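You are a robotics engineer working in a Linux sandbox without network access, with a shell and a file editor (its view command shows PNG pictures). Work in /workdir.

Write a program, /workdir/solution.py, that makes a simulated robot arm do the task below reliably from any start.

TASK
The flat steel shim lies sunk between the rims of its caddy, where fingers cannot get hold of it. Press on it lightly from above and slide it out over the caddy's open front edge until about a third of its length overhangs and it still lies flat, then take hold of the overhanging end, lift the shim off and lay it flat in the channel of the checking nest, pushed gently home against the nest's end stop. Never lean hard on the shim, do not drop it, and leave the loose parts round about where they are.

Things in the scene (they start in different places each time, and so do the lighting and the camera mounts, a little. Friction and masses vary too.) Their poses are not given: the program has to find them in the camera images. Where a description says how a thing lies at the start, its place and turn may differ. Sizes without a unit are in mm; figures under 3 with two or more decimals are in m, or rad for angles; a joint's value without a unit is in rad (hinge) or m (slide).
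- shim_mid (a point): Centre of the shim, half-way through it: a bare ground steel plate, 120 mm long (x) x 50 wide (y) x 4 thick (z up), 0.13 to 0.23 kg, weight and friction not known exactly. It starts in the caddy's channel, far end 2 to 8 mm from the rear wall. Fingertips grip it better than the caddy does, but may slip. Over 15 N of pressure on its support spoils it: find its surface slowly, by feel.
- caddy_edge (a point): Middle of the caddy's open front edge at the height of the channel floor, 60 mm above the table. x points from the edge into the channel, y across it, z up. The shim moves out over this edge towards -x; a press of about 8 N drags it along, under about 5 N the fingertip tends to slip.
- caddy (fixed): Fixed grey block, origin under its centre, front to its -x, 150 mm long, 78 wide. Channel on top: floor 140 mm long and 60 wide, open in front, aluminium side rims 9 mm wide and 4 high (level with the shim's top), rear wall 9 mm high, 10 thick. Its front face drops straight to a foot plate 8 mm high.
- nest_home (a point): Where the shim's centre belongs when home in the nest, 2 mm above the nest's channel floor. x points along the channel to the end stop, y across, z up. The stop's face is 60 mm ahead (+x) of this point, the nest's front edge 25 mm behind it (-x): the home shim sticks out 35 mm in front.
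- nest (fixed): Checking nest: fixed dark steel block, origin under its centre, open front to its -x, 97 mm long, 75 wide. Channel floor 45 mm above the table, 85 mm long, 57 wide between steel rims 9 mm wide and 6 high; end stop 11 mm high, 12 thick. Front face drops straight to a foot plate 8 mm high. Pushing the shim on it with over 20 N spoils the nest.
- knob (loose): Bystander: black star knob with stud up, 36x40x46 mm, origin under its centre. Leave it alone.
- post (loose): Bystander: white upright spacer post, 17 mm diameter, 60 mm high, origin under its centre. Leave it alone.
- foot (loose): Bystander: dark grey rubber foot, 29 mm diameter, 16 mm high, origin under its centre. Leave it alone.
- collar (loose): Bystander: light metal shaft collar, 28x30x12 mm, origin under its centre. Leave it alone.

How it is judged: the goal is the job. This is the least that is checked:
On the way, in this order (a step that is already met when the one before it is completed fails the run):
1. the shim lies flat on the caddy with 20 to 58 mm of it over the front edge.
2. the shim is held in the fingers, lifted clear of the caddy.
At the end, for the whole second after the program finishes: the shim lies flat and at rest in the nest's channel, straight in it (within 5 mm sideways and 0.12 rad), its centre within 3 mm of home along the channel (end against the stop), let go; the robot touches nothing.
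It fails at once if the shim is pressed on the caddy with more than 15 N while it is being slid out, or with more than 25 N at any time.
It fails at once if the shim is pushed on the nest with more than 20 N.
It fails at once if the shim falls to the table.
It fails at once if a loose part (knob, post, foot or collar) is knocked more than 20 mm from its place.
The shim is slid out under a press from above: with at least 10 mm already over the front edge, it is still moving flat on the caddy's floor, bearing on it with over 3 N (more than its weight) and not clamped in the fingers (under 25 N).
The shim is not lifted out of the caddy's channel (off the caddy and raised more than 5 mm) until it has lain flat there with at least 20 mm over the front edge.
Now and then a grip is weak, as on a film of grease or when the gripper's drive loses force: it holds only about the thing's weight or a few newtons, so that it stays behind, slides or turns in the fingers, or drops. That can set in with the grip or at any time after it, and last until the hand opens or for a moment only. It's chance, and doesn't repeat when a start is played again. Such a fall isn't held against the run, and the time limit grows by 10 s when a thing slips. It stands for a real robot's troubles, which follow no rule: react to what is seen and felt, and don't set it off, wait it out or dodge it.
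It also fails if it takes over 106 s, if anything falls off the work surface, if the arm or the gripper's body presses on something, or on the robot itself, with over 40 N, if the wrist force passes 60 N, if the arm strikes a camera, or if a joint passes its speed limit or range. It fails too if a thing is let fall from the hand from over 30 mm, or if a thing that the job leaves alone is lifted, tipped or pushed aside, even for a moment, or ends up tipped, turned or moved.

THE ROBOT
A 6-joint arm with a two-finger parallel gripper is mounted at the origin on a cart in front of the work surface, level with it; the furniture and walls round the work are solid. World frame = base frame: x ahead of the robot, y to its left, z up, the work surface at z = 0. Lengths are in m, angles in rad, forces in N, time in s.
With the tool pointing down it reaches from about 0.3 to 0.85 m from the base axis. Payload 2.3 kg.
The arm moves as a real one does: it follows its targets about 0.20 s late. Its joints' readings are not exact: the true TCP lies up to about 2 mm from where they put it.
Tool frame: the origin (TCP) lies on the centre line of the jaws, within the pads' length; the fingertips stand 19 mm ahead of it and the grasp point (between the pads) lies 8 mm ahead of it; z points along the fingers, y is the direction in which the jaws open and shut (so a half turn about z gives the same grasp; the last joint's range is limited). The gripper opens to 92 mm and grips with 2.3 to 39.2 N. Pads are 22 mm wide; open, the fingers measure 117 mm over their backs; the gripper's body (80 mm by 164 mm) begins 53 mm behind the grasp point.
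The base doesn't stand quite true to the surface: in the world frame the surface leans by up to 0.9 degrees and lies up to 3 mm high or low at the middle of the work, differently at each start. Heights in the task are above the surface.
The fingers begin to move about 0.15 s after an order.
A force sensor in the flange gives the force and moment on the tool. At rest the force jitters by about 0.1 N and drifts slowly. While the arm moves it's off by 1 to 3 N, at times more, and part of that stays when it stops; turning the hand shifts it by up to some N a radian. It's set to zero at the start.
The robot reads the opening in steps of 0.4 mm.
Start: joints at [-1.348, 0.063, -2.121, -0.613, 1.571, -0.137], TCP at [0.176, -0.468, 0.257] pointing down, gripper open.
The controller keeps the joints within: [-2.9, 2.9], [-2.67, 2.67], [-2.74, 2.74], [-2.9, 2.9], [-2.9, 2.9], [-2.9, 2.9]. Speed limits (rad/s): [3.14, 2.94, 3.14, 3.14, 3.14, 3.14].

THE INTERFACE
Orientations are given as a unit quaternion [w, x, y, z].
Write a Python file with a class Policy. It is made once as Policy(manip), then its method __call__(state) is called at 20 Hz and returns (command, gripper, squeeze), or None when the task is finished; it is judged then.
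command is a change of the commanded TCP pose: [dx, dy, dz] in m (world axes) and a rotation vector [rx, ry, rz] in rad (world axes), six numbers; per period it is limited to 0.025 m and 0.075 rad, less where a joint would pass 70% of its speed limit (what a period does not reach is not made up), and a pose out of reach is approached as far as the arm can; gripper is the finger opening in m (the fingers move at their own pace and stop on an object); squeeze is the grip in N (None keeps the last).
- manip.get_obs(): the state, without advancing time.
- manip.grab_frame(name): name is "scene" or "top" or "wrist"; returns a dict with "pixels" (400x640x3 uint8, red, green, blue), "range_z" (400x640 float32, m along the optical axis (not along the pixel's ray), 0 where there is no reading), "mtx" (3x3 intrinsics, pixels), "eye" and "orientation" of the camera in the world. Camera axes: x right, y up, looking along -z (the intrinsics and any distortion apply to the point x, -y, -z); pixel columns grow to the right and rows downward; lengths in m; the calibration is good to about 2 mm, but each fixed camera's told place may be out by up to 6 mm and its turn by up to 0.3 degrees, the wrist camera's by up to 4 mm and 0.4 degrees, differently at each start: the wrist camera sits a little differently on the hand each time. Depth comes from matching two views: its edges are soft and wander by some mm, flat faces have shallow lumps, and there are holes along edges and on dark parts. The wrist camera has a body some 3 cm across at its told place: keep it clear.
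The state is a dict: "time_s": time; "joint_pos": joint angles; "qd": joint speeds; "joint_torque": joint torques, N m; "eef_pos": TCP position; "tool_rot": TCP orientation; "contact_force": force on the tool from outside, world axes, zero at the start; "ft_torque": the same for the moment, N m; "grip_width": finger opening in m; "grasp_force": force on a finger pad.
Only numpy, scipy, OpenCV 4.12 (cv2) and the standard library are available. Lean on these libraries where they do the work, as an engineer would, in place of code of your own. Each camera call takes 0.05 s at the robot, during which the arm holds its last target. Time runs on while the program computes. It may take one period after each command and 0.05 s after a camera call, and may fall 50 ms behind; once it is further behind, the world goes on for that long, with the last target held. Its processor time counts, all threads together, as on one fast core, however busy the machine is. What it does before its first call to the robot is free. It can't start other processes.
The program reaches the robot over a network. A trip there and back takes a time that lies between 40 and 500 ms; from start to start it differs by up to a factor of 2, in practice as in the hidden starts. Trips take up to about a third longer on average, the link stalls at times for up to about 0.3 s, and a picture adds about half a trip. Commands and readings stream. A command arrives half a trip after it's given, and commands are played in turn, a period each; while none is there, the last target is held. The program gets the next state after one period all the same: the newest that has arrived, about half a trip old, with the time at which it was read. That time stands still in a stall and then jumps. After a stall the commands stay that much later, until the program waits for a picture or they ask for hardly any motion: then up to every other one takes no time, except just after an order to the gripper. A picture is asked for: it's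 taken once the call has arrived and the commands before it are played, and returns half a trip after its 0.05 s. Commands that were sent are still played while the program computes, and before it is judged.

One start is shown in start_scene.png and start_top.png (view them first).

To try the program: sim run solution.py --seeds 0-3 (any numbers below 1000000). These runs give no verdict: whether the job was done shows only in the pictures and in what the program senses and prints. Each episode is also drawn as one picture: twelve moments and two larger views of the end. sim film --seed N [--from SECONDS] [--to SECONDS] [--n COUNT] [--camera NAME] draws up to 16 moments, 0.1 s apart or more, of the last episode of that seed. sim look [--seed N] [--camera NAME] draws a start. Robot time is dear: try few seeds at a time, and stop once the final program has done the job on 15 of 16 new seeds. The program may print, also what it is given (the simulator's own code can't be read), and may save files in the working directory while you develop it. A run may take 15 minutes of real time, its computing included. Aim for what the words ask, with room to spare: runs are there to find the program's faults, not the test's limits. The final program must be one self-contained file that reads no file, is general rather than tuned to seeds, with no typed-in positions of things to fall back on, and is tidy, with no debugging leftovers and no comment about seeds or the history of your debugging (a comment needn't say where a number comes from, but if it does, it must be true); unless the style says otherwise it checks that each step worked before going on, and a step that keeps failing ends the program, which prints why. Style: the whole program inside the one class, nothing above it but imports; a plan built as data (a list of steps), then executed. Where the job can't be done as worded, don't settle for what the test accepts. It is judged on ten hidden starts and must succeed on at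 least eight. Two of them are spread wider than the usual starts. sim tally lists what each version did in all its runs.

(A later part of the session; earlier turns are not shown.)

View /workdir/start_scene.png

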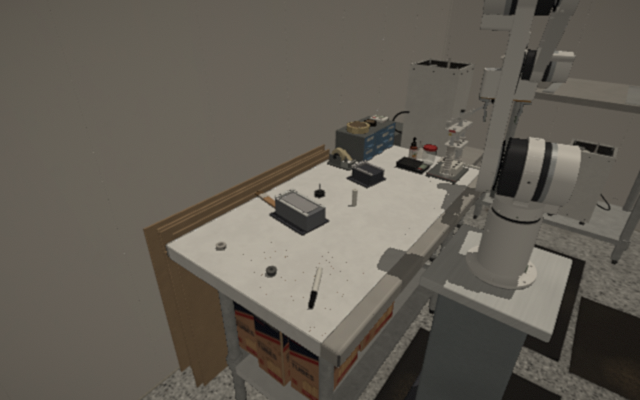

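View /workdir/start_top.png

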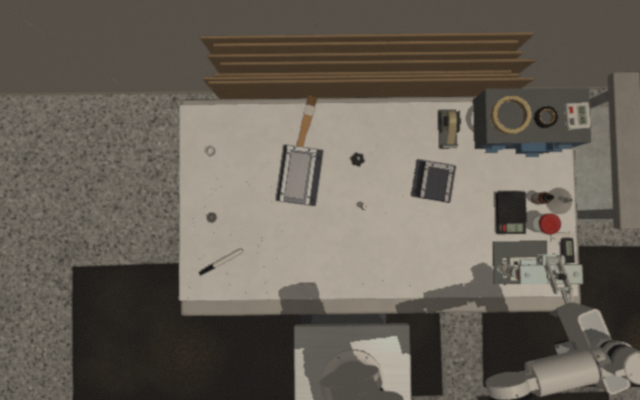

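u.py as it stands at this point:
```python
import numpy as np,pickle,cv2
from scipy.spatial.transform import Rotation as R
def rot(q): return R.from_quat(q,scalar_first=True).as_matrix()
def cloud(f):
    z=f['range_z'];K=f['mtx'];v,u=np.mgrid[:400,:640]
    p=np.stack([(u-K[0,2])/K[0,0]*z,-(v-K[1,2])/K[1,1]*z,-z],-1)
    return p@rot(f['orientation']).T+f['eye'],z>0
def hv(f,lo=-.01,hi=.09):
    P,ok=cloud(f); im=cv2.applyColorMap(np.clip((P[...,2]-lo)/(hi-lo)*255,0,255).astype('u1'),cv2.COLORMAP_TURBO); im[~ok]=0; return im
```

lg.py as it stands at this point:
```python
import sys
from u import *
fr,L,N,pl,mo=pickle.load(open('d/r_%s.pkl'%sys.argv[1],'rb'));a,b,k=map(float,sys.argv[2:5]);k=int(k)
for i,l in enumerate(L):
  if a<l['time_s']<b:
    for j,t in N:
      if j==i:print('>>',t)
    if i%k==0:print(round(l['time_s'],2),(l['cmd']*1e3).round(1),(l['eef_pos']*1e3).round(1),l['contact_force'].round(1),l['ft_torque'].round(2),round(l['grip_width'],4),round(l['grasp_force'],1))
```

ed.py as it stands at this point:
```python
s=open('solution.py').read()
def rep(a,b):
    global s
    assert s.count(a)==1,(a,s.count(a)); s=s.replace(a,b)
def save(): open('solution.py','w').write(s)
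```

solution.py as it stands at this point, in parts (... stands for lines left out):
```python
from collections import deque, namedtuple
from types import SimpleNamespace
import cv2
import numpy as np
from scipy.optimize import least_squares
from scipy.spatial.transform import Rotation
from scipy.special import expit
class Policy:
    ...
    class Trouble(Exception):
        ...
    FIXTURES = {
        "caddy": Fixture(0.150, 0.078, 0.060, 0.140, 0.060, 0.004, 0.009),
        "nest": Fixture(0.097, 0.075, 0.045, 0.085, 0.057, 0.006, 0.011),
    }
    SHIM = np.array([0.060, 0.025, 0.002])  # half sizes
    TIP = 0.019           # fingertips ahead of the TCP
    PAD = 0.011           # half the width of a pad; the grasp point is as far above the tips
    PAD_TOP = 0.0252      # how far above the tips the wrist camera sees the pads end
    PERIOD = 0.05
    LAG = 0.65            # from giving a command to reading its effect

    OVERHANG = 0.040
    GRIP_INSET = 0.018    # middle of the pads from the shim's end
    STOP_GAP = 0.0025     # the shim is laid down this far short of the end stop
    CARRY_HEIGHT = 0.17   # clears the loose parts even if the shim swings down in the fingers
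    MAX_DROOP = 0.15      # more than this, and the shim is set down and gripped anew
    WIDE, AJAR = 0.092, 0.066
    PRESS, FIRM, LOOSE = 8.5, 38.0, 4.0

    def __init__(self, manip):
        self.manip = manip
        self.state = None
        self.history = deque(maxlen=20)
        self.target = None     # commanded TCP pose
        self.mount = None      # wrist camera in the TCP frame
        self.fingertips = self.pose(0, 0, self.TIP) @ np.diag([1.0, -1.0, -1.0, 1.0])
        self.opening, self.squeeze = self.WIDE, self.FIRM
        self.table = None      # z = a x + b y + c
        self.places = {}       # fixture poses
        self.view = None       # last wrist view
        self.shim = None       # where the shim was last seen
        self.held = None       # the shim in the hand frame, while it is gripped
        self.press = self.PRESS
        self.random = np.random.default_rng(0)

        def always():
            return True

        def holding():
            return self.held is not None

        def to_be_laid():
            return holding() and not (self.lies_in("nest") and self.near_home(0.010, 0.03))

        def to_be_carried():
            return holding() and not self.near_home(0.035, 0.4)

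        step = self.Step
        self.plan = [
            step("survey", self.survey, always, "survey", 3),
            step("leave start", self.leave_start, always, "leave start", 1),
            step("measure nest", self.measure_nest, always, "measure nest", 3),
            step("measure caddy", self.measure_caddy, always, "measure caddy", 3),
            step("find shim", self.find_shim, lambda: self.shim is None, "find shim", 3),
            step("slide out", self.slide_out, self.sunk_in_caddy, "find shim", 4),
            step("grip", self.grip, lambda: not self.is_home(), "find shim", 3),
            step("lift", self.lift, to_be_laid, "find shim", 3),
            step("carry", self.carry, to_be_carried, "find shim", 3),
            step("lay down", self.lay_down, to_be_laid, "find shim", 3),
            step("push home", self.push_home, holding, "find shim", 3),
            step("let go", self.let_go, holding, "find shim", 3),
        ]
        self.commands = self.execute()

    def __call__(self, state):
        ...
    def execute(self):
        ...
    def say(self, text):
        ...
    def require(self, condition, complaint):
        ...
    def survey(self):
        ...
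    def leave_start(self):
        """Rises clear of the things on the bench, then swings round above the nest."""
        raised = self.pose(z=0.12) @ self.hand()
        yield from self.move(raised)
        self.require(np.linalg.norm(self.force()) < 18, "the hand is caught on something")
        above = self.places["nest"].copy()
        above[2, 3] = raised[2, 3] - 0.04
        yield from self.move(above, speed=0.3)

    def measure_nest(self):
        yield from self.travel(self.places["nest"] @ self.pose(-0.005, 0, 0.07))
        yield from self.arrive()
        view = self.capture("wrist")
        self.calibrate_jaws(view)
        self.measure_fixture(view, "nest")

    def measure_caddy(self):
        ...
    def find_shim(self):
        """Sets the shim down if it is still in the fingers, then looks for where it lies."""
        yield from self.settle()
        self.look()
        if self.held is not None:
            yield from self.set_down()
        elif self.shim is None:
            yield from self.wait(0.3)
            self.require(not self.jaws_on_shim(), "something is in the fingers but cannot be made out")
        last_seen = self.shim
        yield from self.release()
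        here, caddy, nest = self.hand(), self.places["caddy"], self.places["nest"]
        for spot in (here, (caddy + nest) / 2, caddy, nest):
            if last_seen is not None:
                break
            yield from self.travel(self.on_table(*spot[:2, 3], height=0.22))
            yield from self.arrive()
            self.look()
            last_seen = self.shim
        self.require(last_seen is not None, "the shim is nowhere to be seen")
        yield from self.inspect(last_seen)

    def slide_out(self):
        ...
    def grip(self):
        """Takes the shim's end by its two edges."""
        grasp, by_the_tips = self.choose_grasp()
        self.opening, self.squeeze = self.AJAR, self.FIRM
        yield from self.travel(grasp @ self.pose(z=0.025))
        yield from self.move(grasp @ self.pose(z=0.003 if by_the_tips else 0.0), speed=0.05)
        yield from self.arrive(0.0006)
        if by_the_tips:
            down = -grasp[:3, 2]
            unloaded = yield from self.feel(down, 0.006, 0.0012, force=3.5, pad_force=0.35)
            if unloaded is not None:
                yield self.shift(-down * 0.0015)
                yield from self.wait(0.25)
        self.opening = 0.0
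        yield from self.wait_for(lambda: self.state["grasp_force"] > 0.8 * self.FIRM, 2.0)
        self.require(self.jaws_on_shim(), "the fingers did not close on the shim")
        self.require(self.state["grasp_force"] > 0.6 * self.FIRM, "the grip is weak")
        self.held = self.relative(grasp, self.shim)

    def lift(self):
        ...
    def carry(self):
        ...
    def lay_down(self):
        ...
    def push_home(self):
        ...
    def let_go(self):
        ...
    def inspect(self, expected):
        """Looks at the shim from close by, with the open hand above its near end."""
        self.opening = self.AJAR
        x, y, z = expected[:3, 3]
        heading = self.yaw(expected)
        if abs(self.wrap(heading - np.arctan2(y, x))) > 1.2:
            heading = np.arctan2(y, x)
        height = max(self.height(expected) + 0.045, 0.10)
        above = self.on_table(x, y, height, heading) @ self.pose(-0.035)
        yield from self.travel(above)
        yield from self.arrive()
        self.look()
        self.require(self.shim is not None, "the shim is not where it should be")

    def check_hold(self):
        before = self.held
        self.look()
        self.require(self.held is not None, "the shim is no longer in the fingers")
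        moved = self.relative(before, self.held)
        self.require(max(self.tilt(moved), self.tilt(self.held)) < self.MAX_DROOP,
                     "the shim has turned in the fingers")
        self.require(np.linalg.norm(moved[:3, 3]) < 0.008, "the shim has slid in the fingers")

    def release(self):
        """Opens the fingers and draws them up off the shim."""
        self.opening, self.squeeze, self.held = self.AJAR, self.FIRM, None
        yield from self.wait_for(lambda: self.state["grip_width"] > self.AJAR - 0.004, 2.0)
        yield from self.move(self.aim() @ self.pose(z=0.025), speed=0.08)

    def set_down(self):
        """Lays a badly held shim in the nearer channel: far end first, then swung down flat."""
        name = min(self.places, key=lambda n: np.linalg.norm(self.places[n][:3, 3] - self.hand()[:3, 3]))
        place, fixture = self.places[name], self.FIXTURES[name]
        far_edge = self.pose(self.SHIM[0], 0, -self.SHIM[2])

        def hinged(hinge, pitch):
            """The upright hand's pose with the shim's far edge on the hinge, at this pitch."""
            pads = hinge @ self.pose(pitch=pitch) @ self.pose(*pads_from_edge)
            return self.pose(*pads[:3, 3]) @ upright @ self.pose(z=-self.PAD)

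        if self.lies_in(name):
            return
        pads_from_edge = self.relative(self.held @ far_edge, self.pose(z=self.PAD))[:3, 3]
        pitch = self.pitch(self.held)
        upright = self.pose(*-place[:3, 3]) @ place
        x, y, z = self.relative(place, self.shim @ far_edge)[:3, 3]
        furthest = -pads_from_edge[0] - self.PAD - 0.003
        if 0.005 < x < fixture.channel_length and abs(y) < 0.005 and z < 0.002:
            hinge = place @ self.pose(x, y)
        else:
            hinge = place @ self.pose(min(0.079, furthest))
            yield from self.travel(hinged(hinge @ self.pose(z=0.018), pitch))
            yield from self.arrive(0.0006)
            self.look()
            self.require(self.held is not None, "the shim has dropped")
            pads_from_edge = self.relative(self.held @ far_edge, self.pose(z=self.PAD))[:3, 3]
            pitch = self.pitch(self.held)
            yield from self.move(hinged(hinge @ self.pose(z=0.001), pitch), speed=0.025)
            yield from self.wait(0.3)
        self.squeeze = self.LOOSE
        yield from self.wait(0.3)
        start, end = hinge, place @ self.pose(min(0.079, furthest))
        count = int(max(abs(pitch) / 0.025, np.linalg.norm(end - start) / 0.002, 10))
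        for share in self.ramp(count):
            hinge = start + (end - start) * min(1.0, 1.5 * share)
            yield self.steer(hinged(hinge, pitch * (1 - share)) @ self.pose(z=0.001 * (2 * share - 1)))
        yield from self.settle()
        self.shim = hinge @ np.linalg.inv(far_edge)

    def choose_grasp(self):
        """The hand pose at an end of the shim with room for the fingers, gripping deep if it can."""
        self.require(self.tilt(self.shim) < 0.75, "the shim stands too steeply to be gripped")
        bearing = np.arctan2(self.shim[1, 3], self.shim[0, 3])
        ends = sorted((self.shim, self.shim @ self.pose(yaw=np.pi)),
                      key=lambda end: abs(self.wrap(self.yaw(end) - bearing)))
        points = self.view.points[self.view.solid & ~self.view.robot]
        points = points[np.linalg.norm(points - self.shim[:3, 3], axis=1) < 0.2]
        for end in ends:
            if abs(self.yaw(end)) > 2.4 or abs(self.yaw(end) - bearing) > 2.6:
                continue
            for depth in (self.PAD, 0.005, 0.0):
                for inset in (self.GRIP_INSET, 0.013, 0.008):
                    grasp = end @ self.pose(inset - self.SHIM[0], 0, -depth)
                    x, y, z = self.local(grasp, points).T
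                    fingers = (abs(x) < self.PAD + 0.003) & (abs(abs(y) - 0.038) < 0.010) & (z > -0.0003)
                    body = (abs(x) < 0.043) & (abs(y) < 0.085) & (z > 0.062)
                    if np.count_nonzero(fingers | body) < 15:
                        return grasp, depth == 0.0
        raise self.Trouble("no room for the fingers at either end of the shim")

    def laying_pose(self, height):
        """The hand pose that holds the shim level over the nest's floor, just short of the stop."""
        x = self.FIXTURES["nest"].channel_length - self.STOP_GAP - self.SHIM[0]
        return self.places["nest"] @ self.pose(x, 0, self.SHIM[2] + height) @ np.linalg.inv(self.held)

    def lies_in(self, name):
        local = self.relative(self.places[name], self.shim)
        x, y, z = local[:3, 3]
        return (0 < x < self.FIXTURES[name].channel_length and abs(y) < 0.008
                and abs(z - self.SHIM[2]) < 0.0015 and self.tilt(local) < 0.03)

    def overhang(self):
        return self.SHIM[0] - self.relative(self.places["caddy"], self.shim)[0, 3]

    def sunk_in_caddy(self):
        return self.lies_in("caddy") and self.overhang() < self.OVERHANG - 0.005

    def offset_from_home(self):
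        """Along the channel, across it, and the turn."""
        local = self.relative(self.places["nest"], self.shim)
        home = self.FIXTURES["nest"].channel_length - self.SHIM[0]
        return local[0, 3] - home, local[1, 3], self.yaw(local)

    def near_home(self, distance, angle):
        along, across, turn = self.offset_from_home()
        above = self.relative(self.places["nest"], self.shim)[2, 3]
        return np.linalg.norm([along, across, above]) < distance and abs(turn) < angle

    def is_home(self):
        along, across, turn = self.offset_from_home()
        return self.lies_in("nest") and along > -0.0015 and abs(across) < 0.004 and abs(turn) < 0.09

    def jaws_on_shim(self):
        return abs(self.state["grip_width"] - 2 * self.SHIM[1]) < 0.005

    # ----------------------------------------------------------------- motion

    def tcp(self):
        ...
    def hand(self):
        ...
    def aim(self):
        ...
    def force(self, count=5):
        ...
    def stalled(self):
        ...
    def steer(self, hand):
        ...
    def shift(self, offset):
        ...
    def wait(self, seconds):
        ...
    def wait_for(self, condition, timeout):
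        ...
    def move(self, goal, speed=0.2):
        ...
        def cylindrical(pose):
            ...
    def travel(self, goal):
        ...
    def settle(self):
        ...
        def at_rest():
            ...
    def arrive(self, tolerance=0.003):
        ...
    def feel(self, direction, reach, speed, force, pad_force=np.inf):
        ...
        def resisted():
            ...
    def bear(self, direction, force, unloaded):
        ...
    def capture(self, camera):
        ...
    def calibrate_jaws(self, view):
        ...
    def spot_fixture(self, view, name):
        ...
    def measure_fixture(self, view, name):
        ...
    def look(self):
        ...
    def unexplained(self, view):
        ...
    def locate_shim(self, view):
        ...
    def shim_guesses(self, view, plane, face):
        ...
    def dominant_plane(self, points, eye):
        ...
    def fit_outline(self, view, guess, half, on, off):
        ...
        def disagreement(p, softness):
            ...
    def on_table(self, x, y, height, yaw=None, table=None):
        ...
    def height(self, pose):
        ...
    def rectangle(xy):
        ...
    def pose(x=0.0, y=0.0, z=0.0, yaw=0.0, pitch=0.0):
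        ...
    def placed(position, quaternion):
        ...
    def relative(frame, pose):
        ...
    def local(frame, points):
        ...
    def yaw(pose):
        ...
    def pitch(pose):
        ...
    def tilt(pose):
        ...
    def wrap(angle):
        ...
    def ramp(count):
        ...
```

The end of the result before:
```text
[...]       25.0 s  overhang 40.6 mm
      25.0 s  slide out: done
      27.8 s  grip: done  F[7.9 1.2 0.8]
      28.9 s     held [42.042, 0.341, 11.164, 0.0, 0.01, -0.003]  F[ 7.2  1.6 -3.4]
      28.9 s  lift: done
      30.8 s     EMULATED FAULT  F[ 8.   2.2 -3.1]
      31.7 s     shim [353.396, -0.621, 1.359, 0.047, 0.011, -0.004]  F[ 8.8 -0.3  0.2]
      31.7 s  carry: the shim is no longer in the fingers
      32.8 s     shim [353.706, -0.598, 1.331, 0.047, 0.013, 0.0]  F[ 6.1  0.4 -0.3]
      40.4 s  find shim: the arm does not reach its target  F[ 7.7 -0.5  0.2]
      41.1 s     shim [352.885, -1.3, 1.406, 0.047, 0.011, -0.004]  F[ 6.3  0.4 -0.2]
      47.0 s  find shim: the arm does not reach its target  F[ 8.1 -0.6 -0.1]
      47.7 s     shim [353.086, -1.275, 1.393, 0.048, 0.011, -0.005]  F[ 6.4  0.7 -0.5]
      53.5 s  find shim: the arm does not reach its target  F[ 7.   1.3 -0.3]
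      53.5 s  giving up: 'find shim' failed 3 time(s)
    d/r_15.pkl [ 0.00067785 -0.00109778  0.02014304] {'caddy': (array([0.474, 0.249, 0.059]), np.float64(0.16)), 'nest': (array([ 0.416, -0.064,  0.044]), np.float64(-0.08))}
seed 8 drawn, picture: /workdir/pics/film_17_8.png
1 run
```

```bash
cd /workdir; sim film --seed 7 --from 30.5 --to 34 --n 12; python3 -c "
from u import *
for r in (14,15):
  fr,L,N,pl,mo=pickle.load(open(f'd/r_{r}.pkl','rb'))
  for l in L[::10]:
    if 31<l['time_s']<42: print(round(l['time_s'],2),(l['cmd']*1e3).round(1),(l['eef_pos']*1e3).round(1),l['joint_pos'].round(2),l['contact_force'].round(1))
"; python3 lg.py 13 30 43 5
```

View /workdir/pics/film_16_7.png

```text
picture: /workdir/pics/part_1_7.png
31.47 [502.6  36.7 193.3] [527.3 -72.4 191.4] [-0.27  0.28 -2.12 -0.82  1.58 -0.11] [-1.2  0.3 -2.1]
31.96 [431.5 169.7 193.3] [495.6  54.9 191.2] [-0.03  0.21 -2.22 -0.86  1.58 -0.02] [-0.8  2.7 -3.1]
32.47 [409.2 196.5 193.3] [424.4 178.3 191.6] [ 0.25  0.12 -2.35 -0.9   1.58  0.07] [-3.   2.3  0.4]
33.37 [409.2 196.5 193.3] [409.2 196.8 192.8] [ 0.29  0.1  -2.37 -0.91  1.58  0.09] [-2.4  0.9  0.1]
34.26 [409.2 196.5 193.3] [409.1 196.9 192.8] [ 0.29  0.1  -2.37 -0.91  1.58  0.09] [-2.2  0.8  0.3]
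34.76 [409.2 196.5 193.3] [409.1 196.9 192.8] [ 0.29  0.1  -2.37 -0.91  1.58  0.09] [-2.4  0.7  0.2]
35.26 [409.  196.3 218.3] [409.  196.8 193.2] [ 0.29  0.1  -2.37 -0.9   1.58  0.09] [-2.2  1.  -0.2]
35.76 [318.  141.2 218.3] [402.7 192.8 218. ] [ 0.29  0.01 -2.35 -0.8   1.58  0.11] [-2.6  2.3 -1.6]
36.27 [310.6 137.  154.3] [315.7 140.5 219.7] [ 0.21 -0.33 -2.6  -0.7   1.58  0.31] [-3.3  1.4  1.5]
36.77 [310.6 137.  122.8] [313.9 138.8 141.8] [ 0.21  0.03 -2.74 -1.18  1.58  0.33] [-3.2  0.7  0.4]
37.26 [310.6 137.  122.8] [320.7 141.5 128.7] [ 0.21  0.14 -2.74 -1.3   1.58  0.33] [-1.8  1.  -0.2]
37.77 [310.6 137.  122.8] [320.2 141.4 127.3] [ 0.21  0.15 -2.74 -1.31  1.58  0.33] [-1.8  1.6 -0.5]
38.27 [310.6 137.  122.8] [320.  141.3 125.8] [ 0.21  0.15 -2.74 -1.31  1.58  0.33] [-2.   1.7  0.1]
38.74 [310.6 137.  122.8] [320.  141.3 125.9] [ 0.21  0.15 -2.74 -1.31  1.58  0.33] [-1.9  1.4  0.1]
39.25 [310.6 137.  122.8] [320.6 141.2 127. ] [ 0.21  0.15 -2.74 -1.31  1.58  0.33] [-1.8  1.4 -0. ]
39.76 [310.6 137.  122.8] [320.7 141.1 127.1] [ 0.21  0.15 -2.74 -1.31  1.58  0.33] [-2.1  1.2  0.4]
40.25 [310.6 137.  122.8] [320.7 141.2 127.2] [ 0.21  0.15 -2.74 -1.31  1.58  0.33] [-2.1  1.3  0.2]
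40.76 [310.6 137.  122.8] [320.6 141.1 127.1] [ 0.21  0.15 -2.74 -1.31  1.58  0.33] [-1.9  1.3 -0.1]
41.62 [310.7 136.7 145.9] [319.3 140.9 126.7] [ 0.21  0.14 -2.74 -1.3   1.58  0.33] [-2.4  1.5 -0. ]
31.06 [411.8 -36.  192.1] [454.  102.3 189.8] [ 0.07  0.13 -2.32 -0.87  1.57  0.03] [ 7.3  1.5 -1.2]
31.57 [395.7 -63.8 192.1] [411.6 -34.8 190.5] [-0.25 -0.   -2.47 -0.89  1.57 -0.19] [ 8.8 -0.3  0.2]
32.51 [395.7 -63.8 192.1] [395.6 -63.8 191.6] [-0.33 -0.04 -2.51 -0.9   1.57 -0.25] [ 5.2  0.3 -0.3]
33.37 [395.7 -63.8 192.1] [395.6 -63.9 191.6] [-0.33 -0.04 -2.51 -0.9   1.57 -0.25] [ 5.4 -0.1 -0.4]
33.88 [395.7 -63.8 192.1] [395.6 -63.9 191.6] [-0.33 -0.04 -2.51 -0.9   1.57 -0.25] [ 5.4 -0.  -0.6]
34.35 [395.8 -63.8 217.1] [395.6 -63.9 191.6] [-0.33 -0.04 -2.51 -0.9   1.57 -0.25] [ 5.7  0.  -0.1]
34.87 [331.1 -11.1 217.1] [395.8 -63.9 216.8] [-0.33 -0.12 -2.47 -0.78  1.57 -0.25] [ 5.7 -0.2 -0.1]
35.34 [318.3  -3.2 164.4] [335.5 -15.  216.8] [-0.24 -0.36 -2.61 -0.67  1.56 -0.26] [3.8 1.5 1.1]
35.88 [318.3  -3.2 122.5] [324.2  -3.5 164.4] [-0.22 -0.17 -2.74 -0.97  1.56 -0.26] [ 7.7 -0.5  0.2]
36.38 [318.3  -3.2 122.5] [338.7  -3.5 136.9] [-0.21  0.04 -2.74 -1.18  1.56 -0.25] [6.9 0.7 0.2]
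36.88 [318.3  -3.2 122.5] [338.7  -3.3 136.5] [-0.21  0.04 -2.74 -1.19  1.56 -0.25] [6.2 0.2 0.1]
37.37 [318.3  -3.2 122.5] [339.4  -3.2 134.2] [-0.21  0.06 -2.74 -1.2   1.56 -0.25] [ 6.1  0.3 -0.5]
37.88 [318.3  -3.2 122.5] [340.1  -3.1 132.4] [-0.2   0.07 -2.74 -1.21  1.56 -0.25] [ 5.5  0.2 -0.1]
38.38 [318.3  -3.2 122.5] [340.2  -3.2 132.5] [-0.2   0.07 -2.74 -1.21  1.56 -0.25] [ 5.8  0.6 -0.1]
38.88 [318.3  -3.2 122.5] [340.5  -3.2 132.9] [-0.2   0.07 -2.74 -1.21  1.56 -0.25] [ 6.1  0.4 -0.5]
39.38 [318.3  -3.2 122.5] [340.7  -3.3 133.2] [-0.2   0.07 -2.74 -1.21  1.56 -0.25] [6.1 0.6 0. ]
39.8 [318.3  -3.2 122.5] [340.7  -3.3 133.3] [-0.2   0.07 -2.74 -1.21  1.56 -0.25] [ 5.9  0.6 -0.1]
40.37 [318.3  -3.2 122.5] [340.8  -3.3 133.4] [-0.2   0.07 -2.74 -1.21  1.56 -0.25] [ 6.4  0.5 -0. ]
40.88 [318.3  -3.2 122.5] [340.8  -3.3 133.4] [-0.2   0.07 -2.74 -1.21  1.56 -0.25] [ 6.2  0.6 -0.3]
41.77 [318.6  -3.1 147.5] [340.8  -3.3 133.4] [-0.2   0.07 -2.74 -1.21  1.56 -0.25] [ 6.1  0.7 -0.1]
30.21 [493.6   3.4 187.8] [ 494.2 -115.7  187. ] [-1.8 -1.7 -2.6] [-0.1   0.05 -0.01] 0.0498 2.3
30.47 [475.3  89.5 187.7] [496.9 -56.8 185.6] [-0.5 -2.9 -3.3] [-0.05  0.03 -0.02] 0.0498 2.3
30.72 [453.4 147.4 187.6] [489.4  28.5 185.3] [-0.9  0.1 -0.6] [0.02 0.04 0.01] 0.0498 2.3
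30.97 [448.3 158.5 187.5] [468.5 107.8 184.9] [-1.9  0.4 -2. ] [0.08 0.11 0.  ] 0.0498 2.3
>>    held [-12.476, 0.364, -47.086, 3.051, 1.713, 0.014]
>> carry: the shim has turned in the fingers
31.22 [448.3 158.5 187.5] [450.3 152.2 184.7] [-2.1  1.2 -2.6] [ 0.11  0.17 -0.  ] 0.0498 2.3
31.81 [448.3 158.5 187.5] [448.2 158.3 187.1] [-1.5 -0.3 -2.7] [ 0.03  0.15 -0.01] 0.0498 2.3
32.07 [448.3 158.5 187.5] [448.2 158.5 187.2] [-1.   0.2 -2.9] [0.04 0.13 0.  ] 0.0498 2.3
>>    held [-12.578, 0.467, -46.844, 3.06, 1.715, 0.012]
32.63 [455.9 157.5 187.6] [448.2 158.5 187.2] [-1.1 -0.3 -2.8] [ 0.03  0.12 -0.  ] 0.0498 2.3
32.88 [515.  146.5 187.8] [448.2 158.5 187.2] [-1.6 -0.1 -2.6] [ 0.02  0.15 -0.01] 0.0498 2.3
33.12 [566.  132.5 188. ] [476.7 154.9 187.2] [-3.5  0.3 -1.9] [ 0.05  0.17 -0.01] 0.0498 2.3
33.35 [568.  131.8 186.2] [532.4 143.3 188.2] [-1.2 -2.7 -1.4] [0.01 0.   0.  ] 0.0498 2.3
33.63 [568.  131.8 186.2] [566.4 133.1 187.2] [-1.1  0.7 -3.2] [-0.   -0.02  0.  ] 0.0498 2.3
33.86 [568.  131.8 186.2] [566.5 132.4 185.9] [-1.4  0.9 -2.7] [ 0.01  0.01 -0.01] 0.0498 2.3
34.12 [568.  131.8 186.2] [567.6 132.  185.9] [-1.   0.1 -2.5] [ 0.   -0.01  0.02] 0.0498 2.3
>>    held [-4.15, 0.226, -50.147, -0.038, 1.556, -0.001]
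34.68 [566.7 132.1 185.2] [567.8 131.8 185.8] [-1.2  0.6 -2.5] [0.01 0.01 0.  ] 0.0498 2.3
34.93 [560.7 133.3 180.8] [567.9 131.8 185.9] [-1.   0.5 -2.5] [ 0.01 -0.   -0.  ] 0.0498 2.3
35.17 [553.8 134.6 175.7] [565.2 131.7 183.3] [-1.   0.1 -2.5] [-0.01 -0.02 -0.  ] 0.0498 2.3
35.43 [550.5 135.2 173.3] [557.9 133.5 178.2] [-1.   0.1 -2.2] [-0.01 -0.03 -0.01] 0.0498 2.3
35.68 [550.5 135.2 173.3] [552.  134.9 174.1] [-0.1 -0.1 -1.7] [-0.02 -0.03 -0.01] 0.0498 2.3
35.93 [550.5 135.2 173.3] [550.6 135.2 173.1] [-0.5 -0.  -2.3] [-0.02 -0.03 -0.01] 0.0498 2.3
36.19 [549.2 135.5 171.3] [550.5 135.3 173. ] [-0.7  0.1 -2.4] [-0.   -0.03 -0.01] 0.0498 2.3
36.42 [542.1 137.  171.4] [550.6 135.3 173.1] [-1.  -0.  -1.9] [-0.01 -0.05 -0.01] 0.0498 2.3
36.68 [529.6 139.7 170.4] [546.7 136.  170.3] [-1.2  0.5 -2. ] [ 0.   -0.05  0.  ] 0.0498 2.3
36.92 [513.3 143.3 167. ] [538.2 137.9 170.8] [-1.  -0.3 -2.2] [-0.02 -0.07 -0.01] 0.0498 2.3
37.18 [494.9 147.3 160. ] [524.6 140.8 169.2] [-0.2  0.6 -2.5] [-0.01 -0.08 -0.01] 0.0498 2.3
37.42 [476.5 151.4 148.9] [518.1 142.5 168.2] [ 0.4 -0.9 -2. ] [-0.04 -0.12 -0.01] 0.0498 2.3
37.67 [459.8 155.1 134.1] [500.3 146.1 161.9] [-0.2 -0.4 -1.7] [-0.03 -0.1  -0.02] 0.0498 2.3
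37.92 [446.5 158.2 116.8] [482.3 150.3 152.7] [ 0.1  0.1 -2.8] [-0.01 -0.04 -0.01] 0.0498 2.3
38.17 [437.2 160.3  98.7] [465.  154.1 139. ] [-0.7 -0.  -1.8] [-0.   -0.03 -0.01] 0.0498 2.3
38.41 [431.6 161.7  82.1] [451.4 157.2 123.5] [-2.   0.5 -0.9] [-0.01 -0.03 -0.02] 0.0498 2.3
38.68 [429.  162.4  68.7] [439.6 159.9 103.7] [-0.9 -0.2 -1.5] [-0.01 -0.04  0.  ] 0.0498 2.3
38.93 [428.2 162.6  60.4] [432.8 161.4  86.4] [-2.3 -0.2 -1.8] [-0.02 -0.04 -0.01] 0.0498 2.3
39.18 [428.1 162.7  58.1] [429.6 162.2  72. ] [-0.5 -1.  -0.5] [-0.03 -0.06 -0.01] 0.0498 2.3
39.43 [428.1 162.7  58.1] [428.3 162.6  62.2] [-1.3 -0.9  0.6] [-0.02  0.04 -0.01] 0.0498 2.3
39.68 [428.1 162.7  58.1] [428.2 162.7  58.5] [-1.  -0.2  1.4] [-0.05 -0.11 -0.  ] 0.0498 2.3
39.92 [428.1 162.7  58.1] [428.2 162.7  58.3] [-1.7 -0.6  1.3] [-0.1  -0.01 -0.02] 0.0498 2.3
40.17 [428.1 162.7  58.1] [428.1 162.7  58. ] [-1.1 -0.4  0.9] [ 0.   -0.13 -0.  ] 0.048 21.9
40.43 [428.  162.6  68. ] [427.8 162.6  57.7] [-1.5 -0.2 -0.4] [-0.    0.03 -0.  ] 0.0655 0.0
40.67 [427.8 162.5  85.1] [427.8 162.6  57.9] [-1.8 -0.4 -0.2] [ 0.01  0.01 -0.  ] 0.0658 0.0
40.92 [427.8 162.5 116. ] [427.7 162.6  73.9] [-1.2  0.7 -0.4] [ 0.01  0.02 -0.  ] 0.0658 0.0
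41.17 [446.9 158.8 118. ] [426.  162.3  91.2] [-0.8 -0.3 -1.2] [ 0.    0.03 -0.01] 0.0658 0.0
41.43 [453.6 157.4 118. ] [429.6 162.8 117.6] [-2.  -0.8 -1. ] [ 0.02  0.06 -0.02] 0.0658 0.0
41.68 [453.6 157.4 118. ] [450.  158.7 116.6] [-2.3 -0.5 -1.1] [-0.01 -0.01 -0.  ] 0.0658 0.0
41.93 [453.6 157.4 118. ] [452.3 157.4 116.3] [-1.8 -0.2  0.1] [ 0.    0.02 -0.01] 0.0658 0.0
42.18 [453.6 157.4 118. ] [453.2 157.5 117.5] [-1.6 -0.5 -0.8] [-0.    0.02 -0.  ] 0.0658 0.0
>>    shim [481.476, 151.326, 44.416, -0.214, -0.008, 0.008]
>> find shim: done
42.82 [448.3 158.6 118. ] [453.5 157.4 117.6] [-1.3 -0.1 -1.1] [ 0.    0.03 -0.  ] 0.0658 0.0
```

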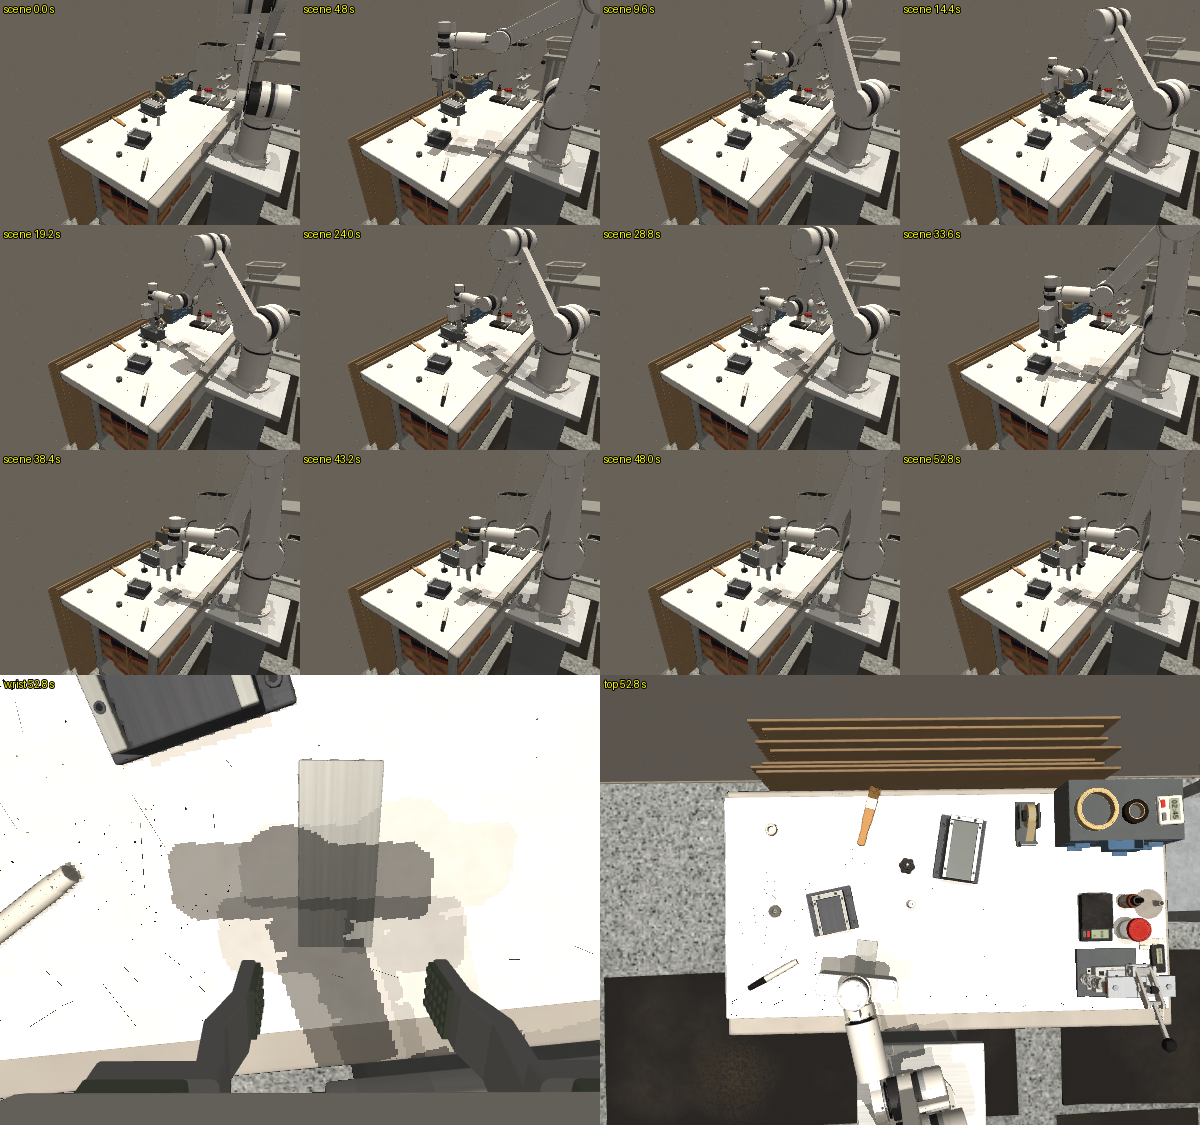

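```bash
cd /workdir; cat > fk.py <<'E'
from u import *
from scipy.optimize import least_squares
Q=[];P=[];Y=[]
for r in (5,6,10,11,12,13,14,15):
  L=pickle.load(open(f'd/r_{r}.pkl','rb'))[1][::5]
  for l in L:
    Q.append(l['joint_pos']);Rm=rot(l['tool_rot']);P.append(l['eef_pos']);Y.append(Rm)
Q,P,Y=map(np.array,(Q,P,Y))
yaw=np.arctan2(Y[:,1,0],Y[:,0,0]);print('q6-(q1-yaw)',np.percentile(Q[:,5]-Q[:,0]+yaw,[1,50,99]))
c,s=np.cos(Q[:,0]),np.sin(Q[:,0]);u=c*P[:,0]+s*P[:,1];v=-s*P[:,0]+c*P[:,1];print('lateral',np.percentile(v,[1,50,99]))
def B(q2,q3,q4):
  A=[q2,q2-q3,q2-q3+q4];return np.stack([f(a) for a in A for f in(np.sin,np.cos)]+[np.ones_like(q2)],-1)
print((Q[:,1]-Q[:,2]+Q[:,3]).std(),(Q[:,1]-Q[:,2]+Q[:,3]).mean())
X=B(*Q[:,1:4].T);W=np.linalg.lstsq(X,np.c_[u,P[:,2]],rcond=None)[0];print(W.round(3),(X@W-np.c_[u,P[:,2]]).std(0))
for q3 in(-2.74,-2.7):
 for q2 in np.arange(-.2,1.1,.15):
  o=B(np.array(q2),np.array(q3),np.array(np.pi/2-q2+q3))@W;print(q3,round(q2,2),np.hypot(o[0],np.median(v)).round(3),o[1].round(3))
E
python3 fk.py
```

```text
q6-(q1-yaw) [-9.72059748e-05 -4.47103794e-07  1.32606630e-04]
lateral [0.0660274  0.0688632  0.07089358]
0.014034335913525134 1.5747280261518646
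[[ 0.367 -0.   ]
 [-0.     0.367]
 [ 0.319  0.   ]
 [-0.     0.319]
 [ 0.215 -0.23 ]
 [ 0.202  0.211]
 [-0.004  0.305]] [7.23646594e-07 6.78441469e-06]
-2.74 -0.2 0.326 0.171
-2.74 -0.05 0.339 0.154
-2.74 0.1 0.349 0.135
-2.74 0.25 0.357 0.115
-2.74 0.4 0.361 0.094
-2.74 0.55 0.362 0.072
-2.74 0.7 0.36 0.051
-2.74 0.85 0.355 0.03
-2.74 1.0 0.347 0.01
-2.7 -0.2 0.336 0.179
-2.7 -0.05 0.35 0.16
-2.7 0.1 0.361 0.139
-2.7 0.25 0.369 0.117
-2.7 0.4 0.374 0.094
-2.7 0.55 0.375 0.071
-2.7 0.7 0.372 0.047
-2.7 0.85 0.366 0.024
-2.7 1.0 0.357 0.003
```

```bash
cd /workdir; python3 - <<'E'
import ed; from ed import rep
rep("""    PERIOD = 0.05
""","""    NEAREST = 0.375       # closer to the base than this, the elbow cannot fold for an upright hand
    WRIST = 0.23          # height of the wrist above the hand
    PERIOD = 0.05
""")
rep("MAX_DROOP = 0.15 ","MAX_DROOP = 0.06 ")
rep("""        self.press = self.PRESS
""","""        self.lean = 0.0        # pitch of the hand against the shim it gripped
        self.press = self.PRESS
""")
rep("""        above = self.places["nest"].copy()
""","""        above = self.in_reach(self.places["nest"])
""")
rep("""self.travel(self.places["nest"] @ self.pose(-0.005, 0, 0.07))""","""self.travel(self.in_reach(self.places["nest"] @ self.pose(-0.005, 0, 0.07)))""")
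rep("self.travel(self.on_table(*spot[:2, 3], height=0.22))","self.travel(self.in_reach(self.on_table(*spot[:2, 3], height=0.22)))")
rep("""        yield from self.travel(above)
""","""        yield from self.travel(self.in_reach(above))
""")
rep("""        grasp, by_the_tips = self.choose_grasp()
        self.opening, self.squeeze = self.AJAR, self.FIRM
        yield from self.travel(grasp @ self.pose(z=0.025))
        yield from self.move(grasp @ self.pose(z=0.003 if by_the_tips else 0.0), speed=0.05)
        yield from self.arrive(0.0006)
        if by_the_tips:
            down = -grasp[:3, 2]
            unloaded = yield from self.feel(down, 0.006, 0.0012, force=3.5, pad_force=0.35)
            if unloaded is not None:
                yield self.shift(-down * 0.0015)
                yield from self.wait(0.25)
""","""        grasp, self.lean, by_the_tips = self.choose_grasp()
        up = self.shim[:3, 2]
        self.opening, self.squeeze = self.AJAR, self.FIRM
        yield from self.travel(self.pose(*up * 0.025) @ grasp)
        yield from self.arrive()
        yield from self.move(self.pose(*up * (0.002 if by_the_tips else 0.0)) @ grasp, speed=0.04)
        yield from self.arrive(0.001)
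        if by_the_tips and (yield from self.feel(-up, 0.006, 0.0012, force=3.5, pad_force=0.35)) is not None:
            yield self.shift(up * 0.0013)
            yield from self.wait(0.25)
""")
rep("""        self.require(max(self.tilt(moved), self.tilt(self.held)) < self.MAX_DROOP,
                     "the shim has turned in the fingers")
""","""        droop = self.tilt(self.pose(pitch=self.lean) @ self.held)
        self.require(droop < self.MAX_DROOP, "the shim has turned in the fingers")
""")
rep("""        yield from self.move(self.aim() @ self.pose(z=0.025), speed=0.08)""","""        yield from self.move(self.pose(z=0.025) @ self.aim(), speed=0.08)""")
a=ed.s.index("    def set_down(self)"); b=ed.s.index("    def laying_pose(self")
ed.s=ed.s[:a]+'''    def set_down(self):
        """Lays a badly held shim in the nearer channel: far edge first, then swung down flat."""
        name = min(self.places, key=lambda n: np.linalg.norm(self.places[n][:3, 3] - self.hand()[:3, 3]))
        if self.lies_in(name):
            return
        place = self.places[name]
        far_edge = self.pose(self.SHIM[0], 0, -self.SHIM[2])
        attitude = self.pose(*-place[:3, 3]) @ place @ self.pose(pitch=self.lean)

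        def hinged(hinge, share):
            """The hand pose with the far edge on the hinge and this share of the droop taken out."""
            pivot = self.pivot()
            droop = self.pitch(self.held) + self.lean
            from_edge = self.local(self.held @ far_edge, pivot)
            point = hinge @ self.pose(pitch=droop * (1 - share)) @ self.pose(*from_edge)
            return self.pose(*point[:3, 3]) @ attitude @ self.pose(*-pivot)

        def resting_place():
            """Where the far edge goes: well inside, but with the pads still in front of the fixture."""
            pads = self.relative(place, hinged(place, 1.0) @ self.pose(z=self.PAD))[0, 3]
            return place @ self.pose(min(2 * self.SHIM[0] - self.OVERHANG, -pads - self.PAD - 0.004))

        x, y, z = self.relative(place, self.shim @ far_edge)[:3, 3]
        if 0.005 < x < self.FIXTURES[name].channel_length and abs(y) < 0.005 and z < 0.002:
            start = place @ self.pose(x, y)
        else:
            yield from self.travel(hinged(resting_place() @ self.pose(z=0.018), 0.0))
            yield from self.arrive(0.001)
            self.look()
            self.require(self.held is not None, "the shim has dropped")
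            start = resting_place()
            yield from self.move(hinged(start @ self.pose(z=0.001), 0.0), speed=0.025)
            yield from self.wait(0.3)
        self.squeeze = self.LOOSE
        yield from self.wait(0.3)
        end = resting_place()
        count = int(max(abs(self.pitch(self.held) + self.lean) / 0.025, np.linalg.norm(end - start) / 0.002, 12))
        for share in self.ramp(count):
            hinge = start + (end - start) * min(1.0, 1.5 * share)
            yield self.steer(hinged(hinge @ self.pose(z=0.001 * (2 * share - 1)), share))
        yield from self.settle()
        self.look()
        if self.held is not None and self.relative(place, self.shim)[0, 3] < 0.015:
            yield from self.move(hinged(resting_place() @ self.pose(z=0.001), 1.0), speed=0.02)
            yield from self.wait(0.3)

    def pivot(self):
        """The middle of the stretch of the shim's edge that is between the pads, in the hand frame."""
        line = self.held[:3, 3] + np.outer(np.linspace(-1, 1, 121) * self.SHIM[0], self.held[:3, 0])
        outside = np.maximum(np.max(abs(line[:, [0, 2]] - [0, self.PAD]), axis=1), self.PAD)
        return line[outside == outside.min()].mean(axis=0)

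    def choose_grasp(self):
        """A hand pose at an end of the shim with room for the fingers, as deep as it can be.

        Also returns the hand's lean, and whether only the very tips can get hold.
        """
        self.require(self.tilt(self.shim) < 0.75, "the shim stands too steeply to be gripped")
        bearing = np.arctan2(self.shim[1, 3], self.shim[0, 3])
        ends = sorted((self.shim, self.shim @ self.pose(yaw=np.pi)),
                      key=lambda end: abs(self.wrap(self.yaw(end) - bearing)))
        points = self.view.points[self.view.solid & ~self.view.robot]
        points = points[np.linalg.norm(points - self.shim[:3, 3], axis=1) < 0.2]
        lean_at_nest = self.lean_for(self.places["nest"] @ self.pose(-0.02))
        for end in ends:
            lean = max(self.lean_for(end @ self.pose(self.GRIP_INSET - self.SHIM[0])), lean_at_nest)
            if lean > 0.4 or abs(self.yaw(end)) > 2.4 or abs(self.yaw(end) - bearing) > 2.5:
                continue
            for depth in (self.PAD, 0.005, 0.0):
                for inset in (self.GRIP_INSET, 0.013, 0.008):
                    lowest = end @ self.pose(inset - self.SHIM[0], 0, -depth)
                    grasp = lowest @ self.pose(-depth * np.tan(lean), 0, self.PAD * np.sin(lean), pitch=lean)
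                    x, y, z = self.local(lowest, points).T
                    fingers = (abs(x) < self.PAD + 0.003) & (abs(abs(y) - 0.038) < 0.010) & (z > -0.0003)
                    x, y, z = self.local(grasp, points).T
                    body = (abs(x) < 0.043) & (abs(y) < 0.085) & (z > 0.062)
                    if np.count_nonzero(fingers | body) < 15:
                        return grasp, lean, depth == 0.0
        raise self.Trouble("no room for the fingers at either end of the shim")

    def lean_for(self, pose):
        """How far the hand must pitch, wrist outwards, to reach a pose close to the base."""
        radius = np.linalg.norm(pose[:2, 3])
        outwards = max(pose[:2, 0] @ pose[:2, 3] / radius, 0.01)
        return max(self.NEAREST - radius, 0.0) / (self.WRIST * outwards)

    def in_reach(self, pose):
        """The pose, moved away from the base if it is too close."""
        pose = pose.copy()
        pose[:2, 3] *= max(1.0, self.NEAREST / np.linalg.norm(pose[:2, 3]))
        return pose

'''+ed.s[b:]
ed.save()
E
cat > mk.sh <<'E'
(cat solution.py harness.txt emu.txt; echo "AFTER,DELAY,LAST,DROP=$2") > $1.py
E
sh mk.sh eA "'grip: done',0,9999,0"; sh mk.sh eB "'lift: done',25,9999,0"; sh mk.sh eC "'lift: done',27,10,1"
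(sim run eB.py --seeds 7; sim run eC.py --seeds 8; sim run eA.py --seeds 9) | grep -v "survey\|leave start\|measure.*done"
```

```text
seed 7: ran (78.75 s, 0.7 s of it while the program computed)
  peaks (forces smoothed over 0.04 s; joint_speed as a share of its limit): {'wrist_N': 10.48, 'joint_speed': 0.42}
  printed:
      17.5 s     felt True after 5.3
      26.0 s     shim [571.931, -97.488, 61.041, -0.181, 0.004, 0.011]  F[-5.6  2.2  7.7]
      26.0 s  overhang 40.7 mm
      26.0 s  slide out: done
      29.3 s  grip: done
      30.4 s     held [42.039, 0.196, 10.371, 0.003, 0.013, 0.0]
      30.4 s  lift: done
      32.0 s     EMULATED FAULT
      33.0 s     shim [346.112, 134.294, 2.989, -0.125, 0.002, 0.013]  F[-3.2  3.7 -1.2]
      33.0 s  carry: the shim is no longer in the fingers
      34.0 s     shim [346.077, 134.192, 3.061, -0.126, 0.005, 0.014]
      37.7 s     shim [346.529, 134.309, 2.383, -0.126, 0.003, 0.013]
      37.7 s  find shim: done
      46.1 s     felt True after 5.6
      46.9 s  grip: done  F[-6.2  0.2  9.5]
      48.1 s     held [47.089, 0.124, 5.961, 0.005, -0.12, -0.001]
      48.1 s  lift: the shim has turned in the fingers
      49.1 s     held [47.075, 0.167, 5.98, 0.004, -0.119, -0.001]
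      51.4 s     held [47.018, 0.158, 5.968, 0.002, -0.12, -0.004]  F[-5.   1.4 -1.1]
      54.4 s     held [46.957, 0.015, 8.598, 0.001, -0.199, 0.007]
      57.4 s     shim [449.735, 204.426, 48.766, 0.267, -0.001, 0.01]
      57.4 s  find shim: done
      60.9 s  grip: done
      62.1 s     held [42.258, 0.143, 10.458, 0.005, 0.012, -0.001]  F[-3.6  1.9 -2.4]
      62.1 s  lift: done
      63.4 s     held [42.104, 0.266, 10.436, 0.001, 0.013, -0.0]
      68.5 s     felt True after 2.9
      68.8 s     held [42.278, 0.206, 10.659, 0.002, 0.007, -0.004]  F[-5.1  0.1  3.3]
      68.8 s  lay down: done
      75.0 s     felt True after 3.1  F[-6.   0.9 -1.8]
      75.0 s  push home: done
      77.0 s     shim [455.331, 206.4, 48.847, 0.202, -0.002, 0.009]  F[-9.   0.3  0.4]
      77.0 s  from home: 0.5 mm along, -0.5 mm across, 0.003 rad
      77.0 s  let go: done
      77.0 s  the shim is home
    d/r_16.pkl [ 0.00164286 -0.00094714  0.01966612] {'caddy': (array([ 0.553, -0.093,  0.06 ]), np.float64(-0.17)), 'nest': (array([0.43 , 0.202, 0.047]), np.float64(0.2))}
seed 7 drawn, picture: /workdir/pics/film_18_7.png
1 run
seed 8: ran (72.38 s, 0.36 s of it while the program computed)
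  peaks (forces smoothed over 0.04 s; joint_speed as a share of its limit): {'wrist_N': 13.9, 'joint_speed': 0.53}
  printed:
      16.5 s     felt True after 4.1  F[7.6 1.3 0.5]
      24.8 s     shim [493.482, 251.427, 60.667, 0.148, 0.01, -0.004]  F[10.   2.1  7.2]
      24.8 s  overhang 40.8 mm
      24.8 s  slide out: done
      28.4 s  grip: done  F[7.7 0.7 0.7]
      29.5 s     held [42.397, 0.071, 11.175, -0.0, 0.011, -0.002]  F[ 7.4  0.8 -2. ]
      29.5 s  lift: done
      31.3 s     EMULATED FAULT  F[ 7.4 -0.7 -3.8]
      32.2 s     shim [325.132, -8.997, 1.64, -0.116, 0.01, -0.005]  F[10.   1.3  0.5]
      32.2 s  carry: the shim is no longer in the fingers
      33.2 s     shim [325.249, -8.841, 1.681, -0.118, 0.011, -0.003]  F[ 6.5 -0.4  0.2]
      36.9 s     shim [325.213, -9.162, 2.089, -0.118, 0.011, -0.005]  F[7.  0.2 0.4]
      36.9 s  find shim: done
      45.4 s     felt True after 5.3  F[ 7.6 -1.5 -2.7]
      46.2 s  grip: done  F[ 2.   0.9 13. ]
      47.5 s     held [41.503, 0.087, 10.129, -0.007, -0.242, -0.003]  F[ 6.7  0.2 -3.4]
      47.5 s  lift: the shim has turned in the fingers
      48.5 s     held [41.576, 0.084, 9.997, -0.007, -0.24, -0.003]  F[ 6.4  0.3 -3.4]
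      51.2 s     held [41.59, -0.028, 9.178, -0.005, -0.218, -0.004]  F[ 7.9 -0.5 -4.8]
      54.1 s     held [40.479, 0.045, 16.037, -0.01, -0.405, 0.001]  F[ 7.   0.7 -3. ]
      56.9 s     shim [436.902, -66.207, 46.173, -0.087, 0.012, -0.002]  F[ 6.9  0.1 -2.2]
      56.9 s  find shim: done
      60.5 s  grip: done  F[ 7.  -1.4  0.9]
      68.4 s     felt True after 4.3  F[ 5.9 -0.2  0.8]
      68.4 s  push home: done
      70.5 s     shim [441.494, -66.685, 46.124, -0.087, 0.011, -0.005]  F[ 6.6  0.7 -0.1]
      70.5 s  from home: 0.6 mm along, -0.5 mm across, -0.005 rad
      70.5 s  let go: done
      70.5 s  the shim is home
    d/r_17.pkl [ 0.00067785 -0.00109778  0.020142  ] {'caddy': (array([0.474, 0.249, 0.059]), np.float64(0.16)), 'nest': (array([ 0.416, -0.064,  0.044]), np.float64(-0.08))}
seed 8 drawn, picture: /workdir/pics/film_19_8.png
1 run
seed 9: ran (59.55 s, 0.36 s of it while the program computed)
  peaks (forces smoothed over 0.04 s; joint_speed as a share of its limit): {'wrist_N': 8.6, 'joint_speed': 0.34}
  printed:
      17.4 s     felt True after 5.4
      25.6 s     shim [445.112, -175.869, 62.619, 0.134, 0.012, -0.002]  F[-4.7  4.4  7.7]
      25.6 s  overhang 41.7 mm
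      25.6 s  slide out: done
      29.8 s  grip: done
      29.8 s     EMULATED FAULT
      30.8 s     held [41.829, 0.096, 3.397, 0.001, 0.105, -0.001]
      30.8 s  lift: the shim has turned in the fingers
      31.8 s     held [42.01, 0.07, 3.338, 0.001, 0.106, 0.002]
      33.6 s     held [42.082, -0.065, 7.669, -0.002, 0.002, -0.002]
      35.8 s     shim [446.63, -175.27, 62.632, 0.161, 0.013, -0.002]  F[-3.2  3.1 -0.7]
      35.8 s  find shim: done
      39.0 s  grip: done
      40.0 s     held [41.974, 0.011, 11.432, -0.005, 0.007, -0.001]  F[-1.6  3.8 -2.9]
      40.0 s  lift: done
      42.9 s     held [41.883, -0.203, 11.455, -0.001, 0.007, -0.003]  F[-0.5  5.5 -2.7]
      43.9 s     held [42.044, -0.172, 11.393, 0.001, 0.007, -0.004]  F[-2.4  2.9 -3.1]
      43.9 s  carry: done
      45.6 s     held [41.95, -0.126, 11.41, -0.003, 0.007, -0.001]  F[-2.5  4.6 -2.7]
      49.6 s     felt True after 1.9
      49.9 s     held [42.246, -0.069, 11.661, -0.005, 0.001, -0.004]  F[-3.8  2.1  3.5]
      49.9 s  lay down: done
      55.7 s     felt True after 2.9  F[-5.3  2.3 -1.8]
      55.7 s  push home: done
      57.6 s     shim [491.182, 209.736, 45.217, 0.248, 0.013, -0.003]  F[-8.5  1.2  1.2]
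      57.6 s  from home: 0.7 mm along, 0.1 mm across, 0.001 rad
      57.6 s  let go: done
      57.6 s  the shim is home
    d/r_18.pkl [0.00207165 0.00181013 0.01974979] {'caddy': (array([ 0.427, -0.179,  0.061]), np.float64(0.16)), 'nest': (array([0.466, 0.203, 0.043]), np.float64(0.25))}
seed 9 drawn, picture: /workdir/pics/film_20_9.png
1 run
```

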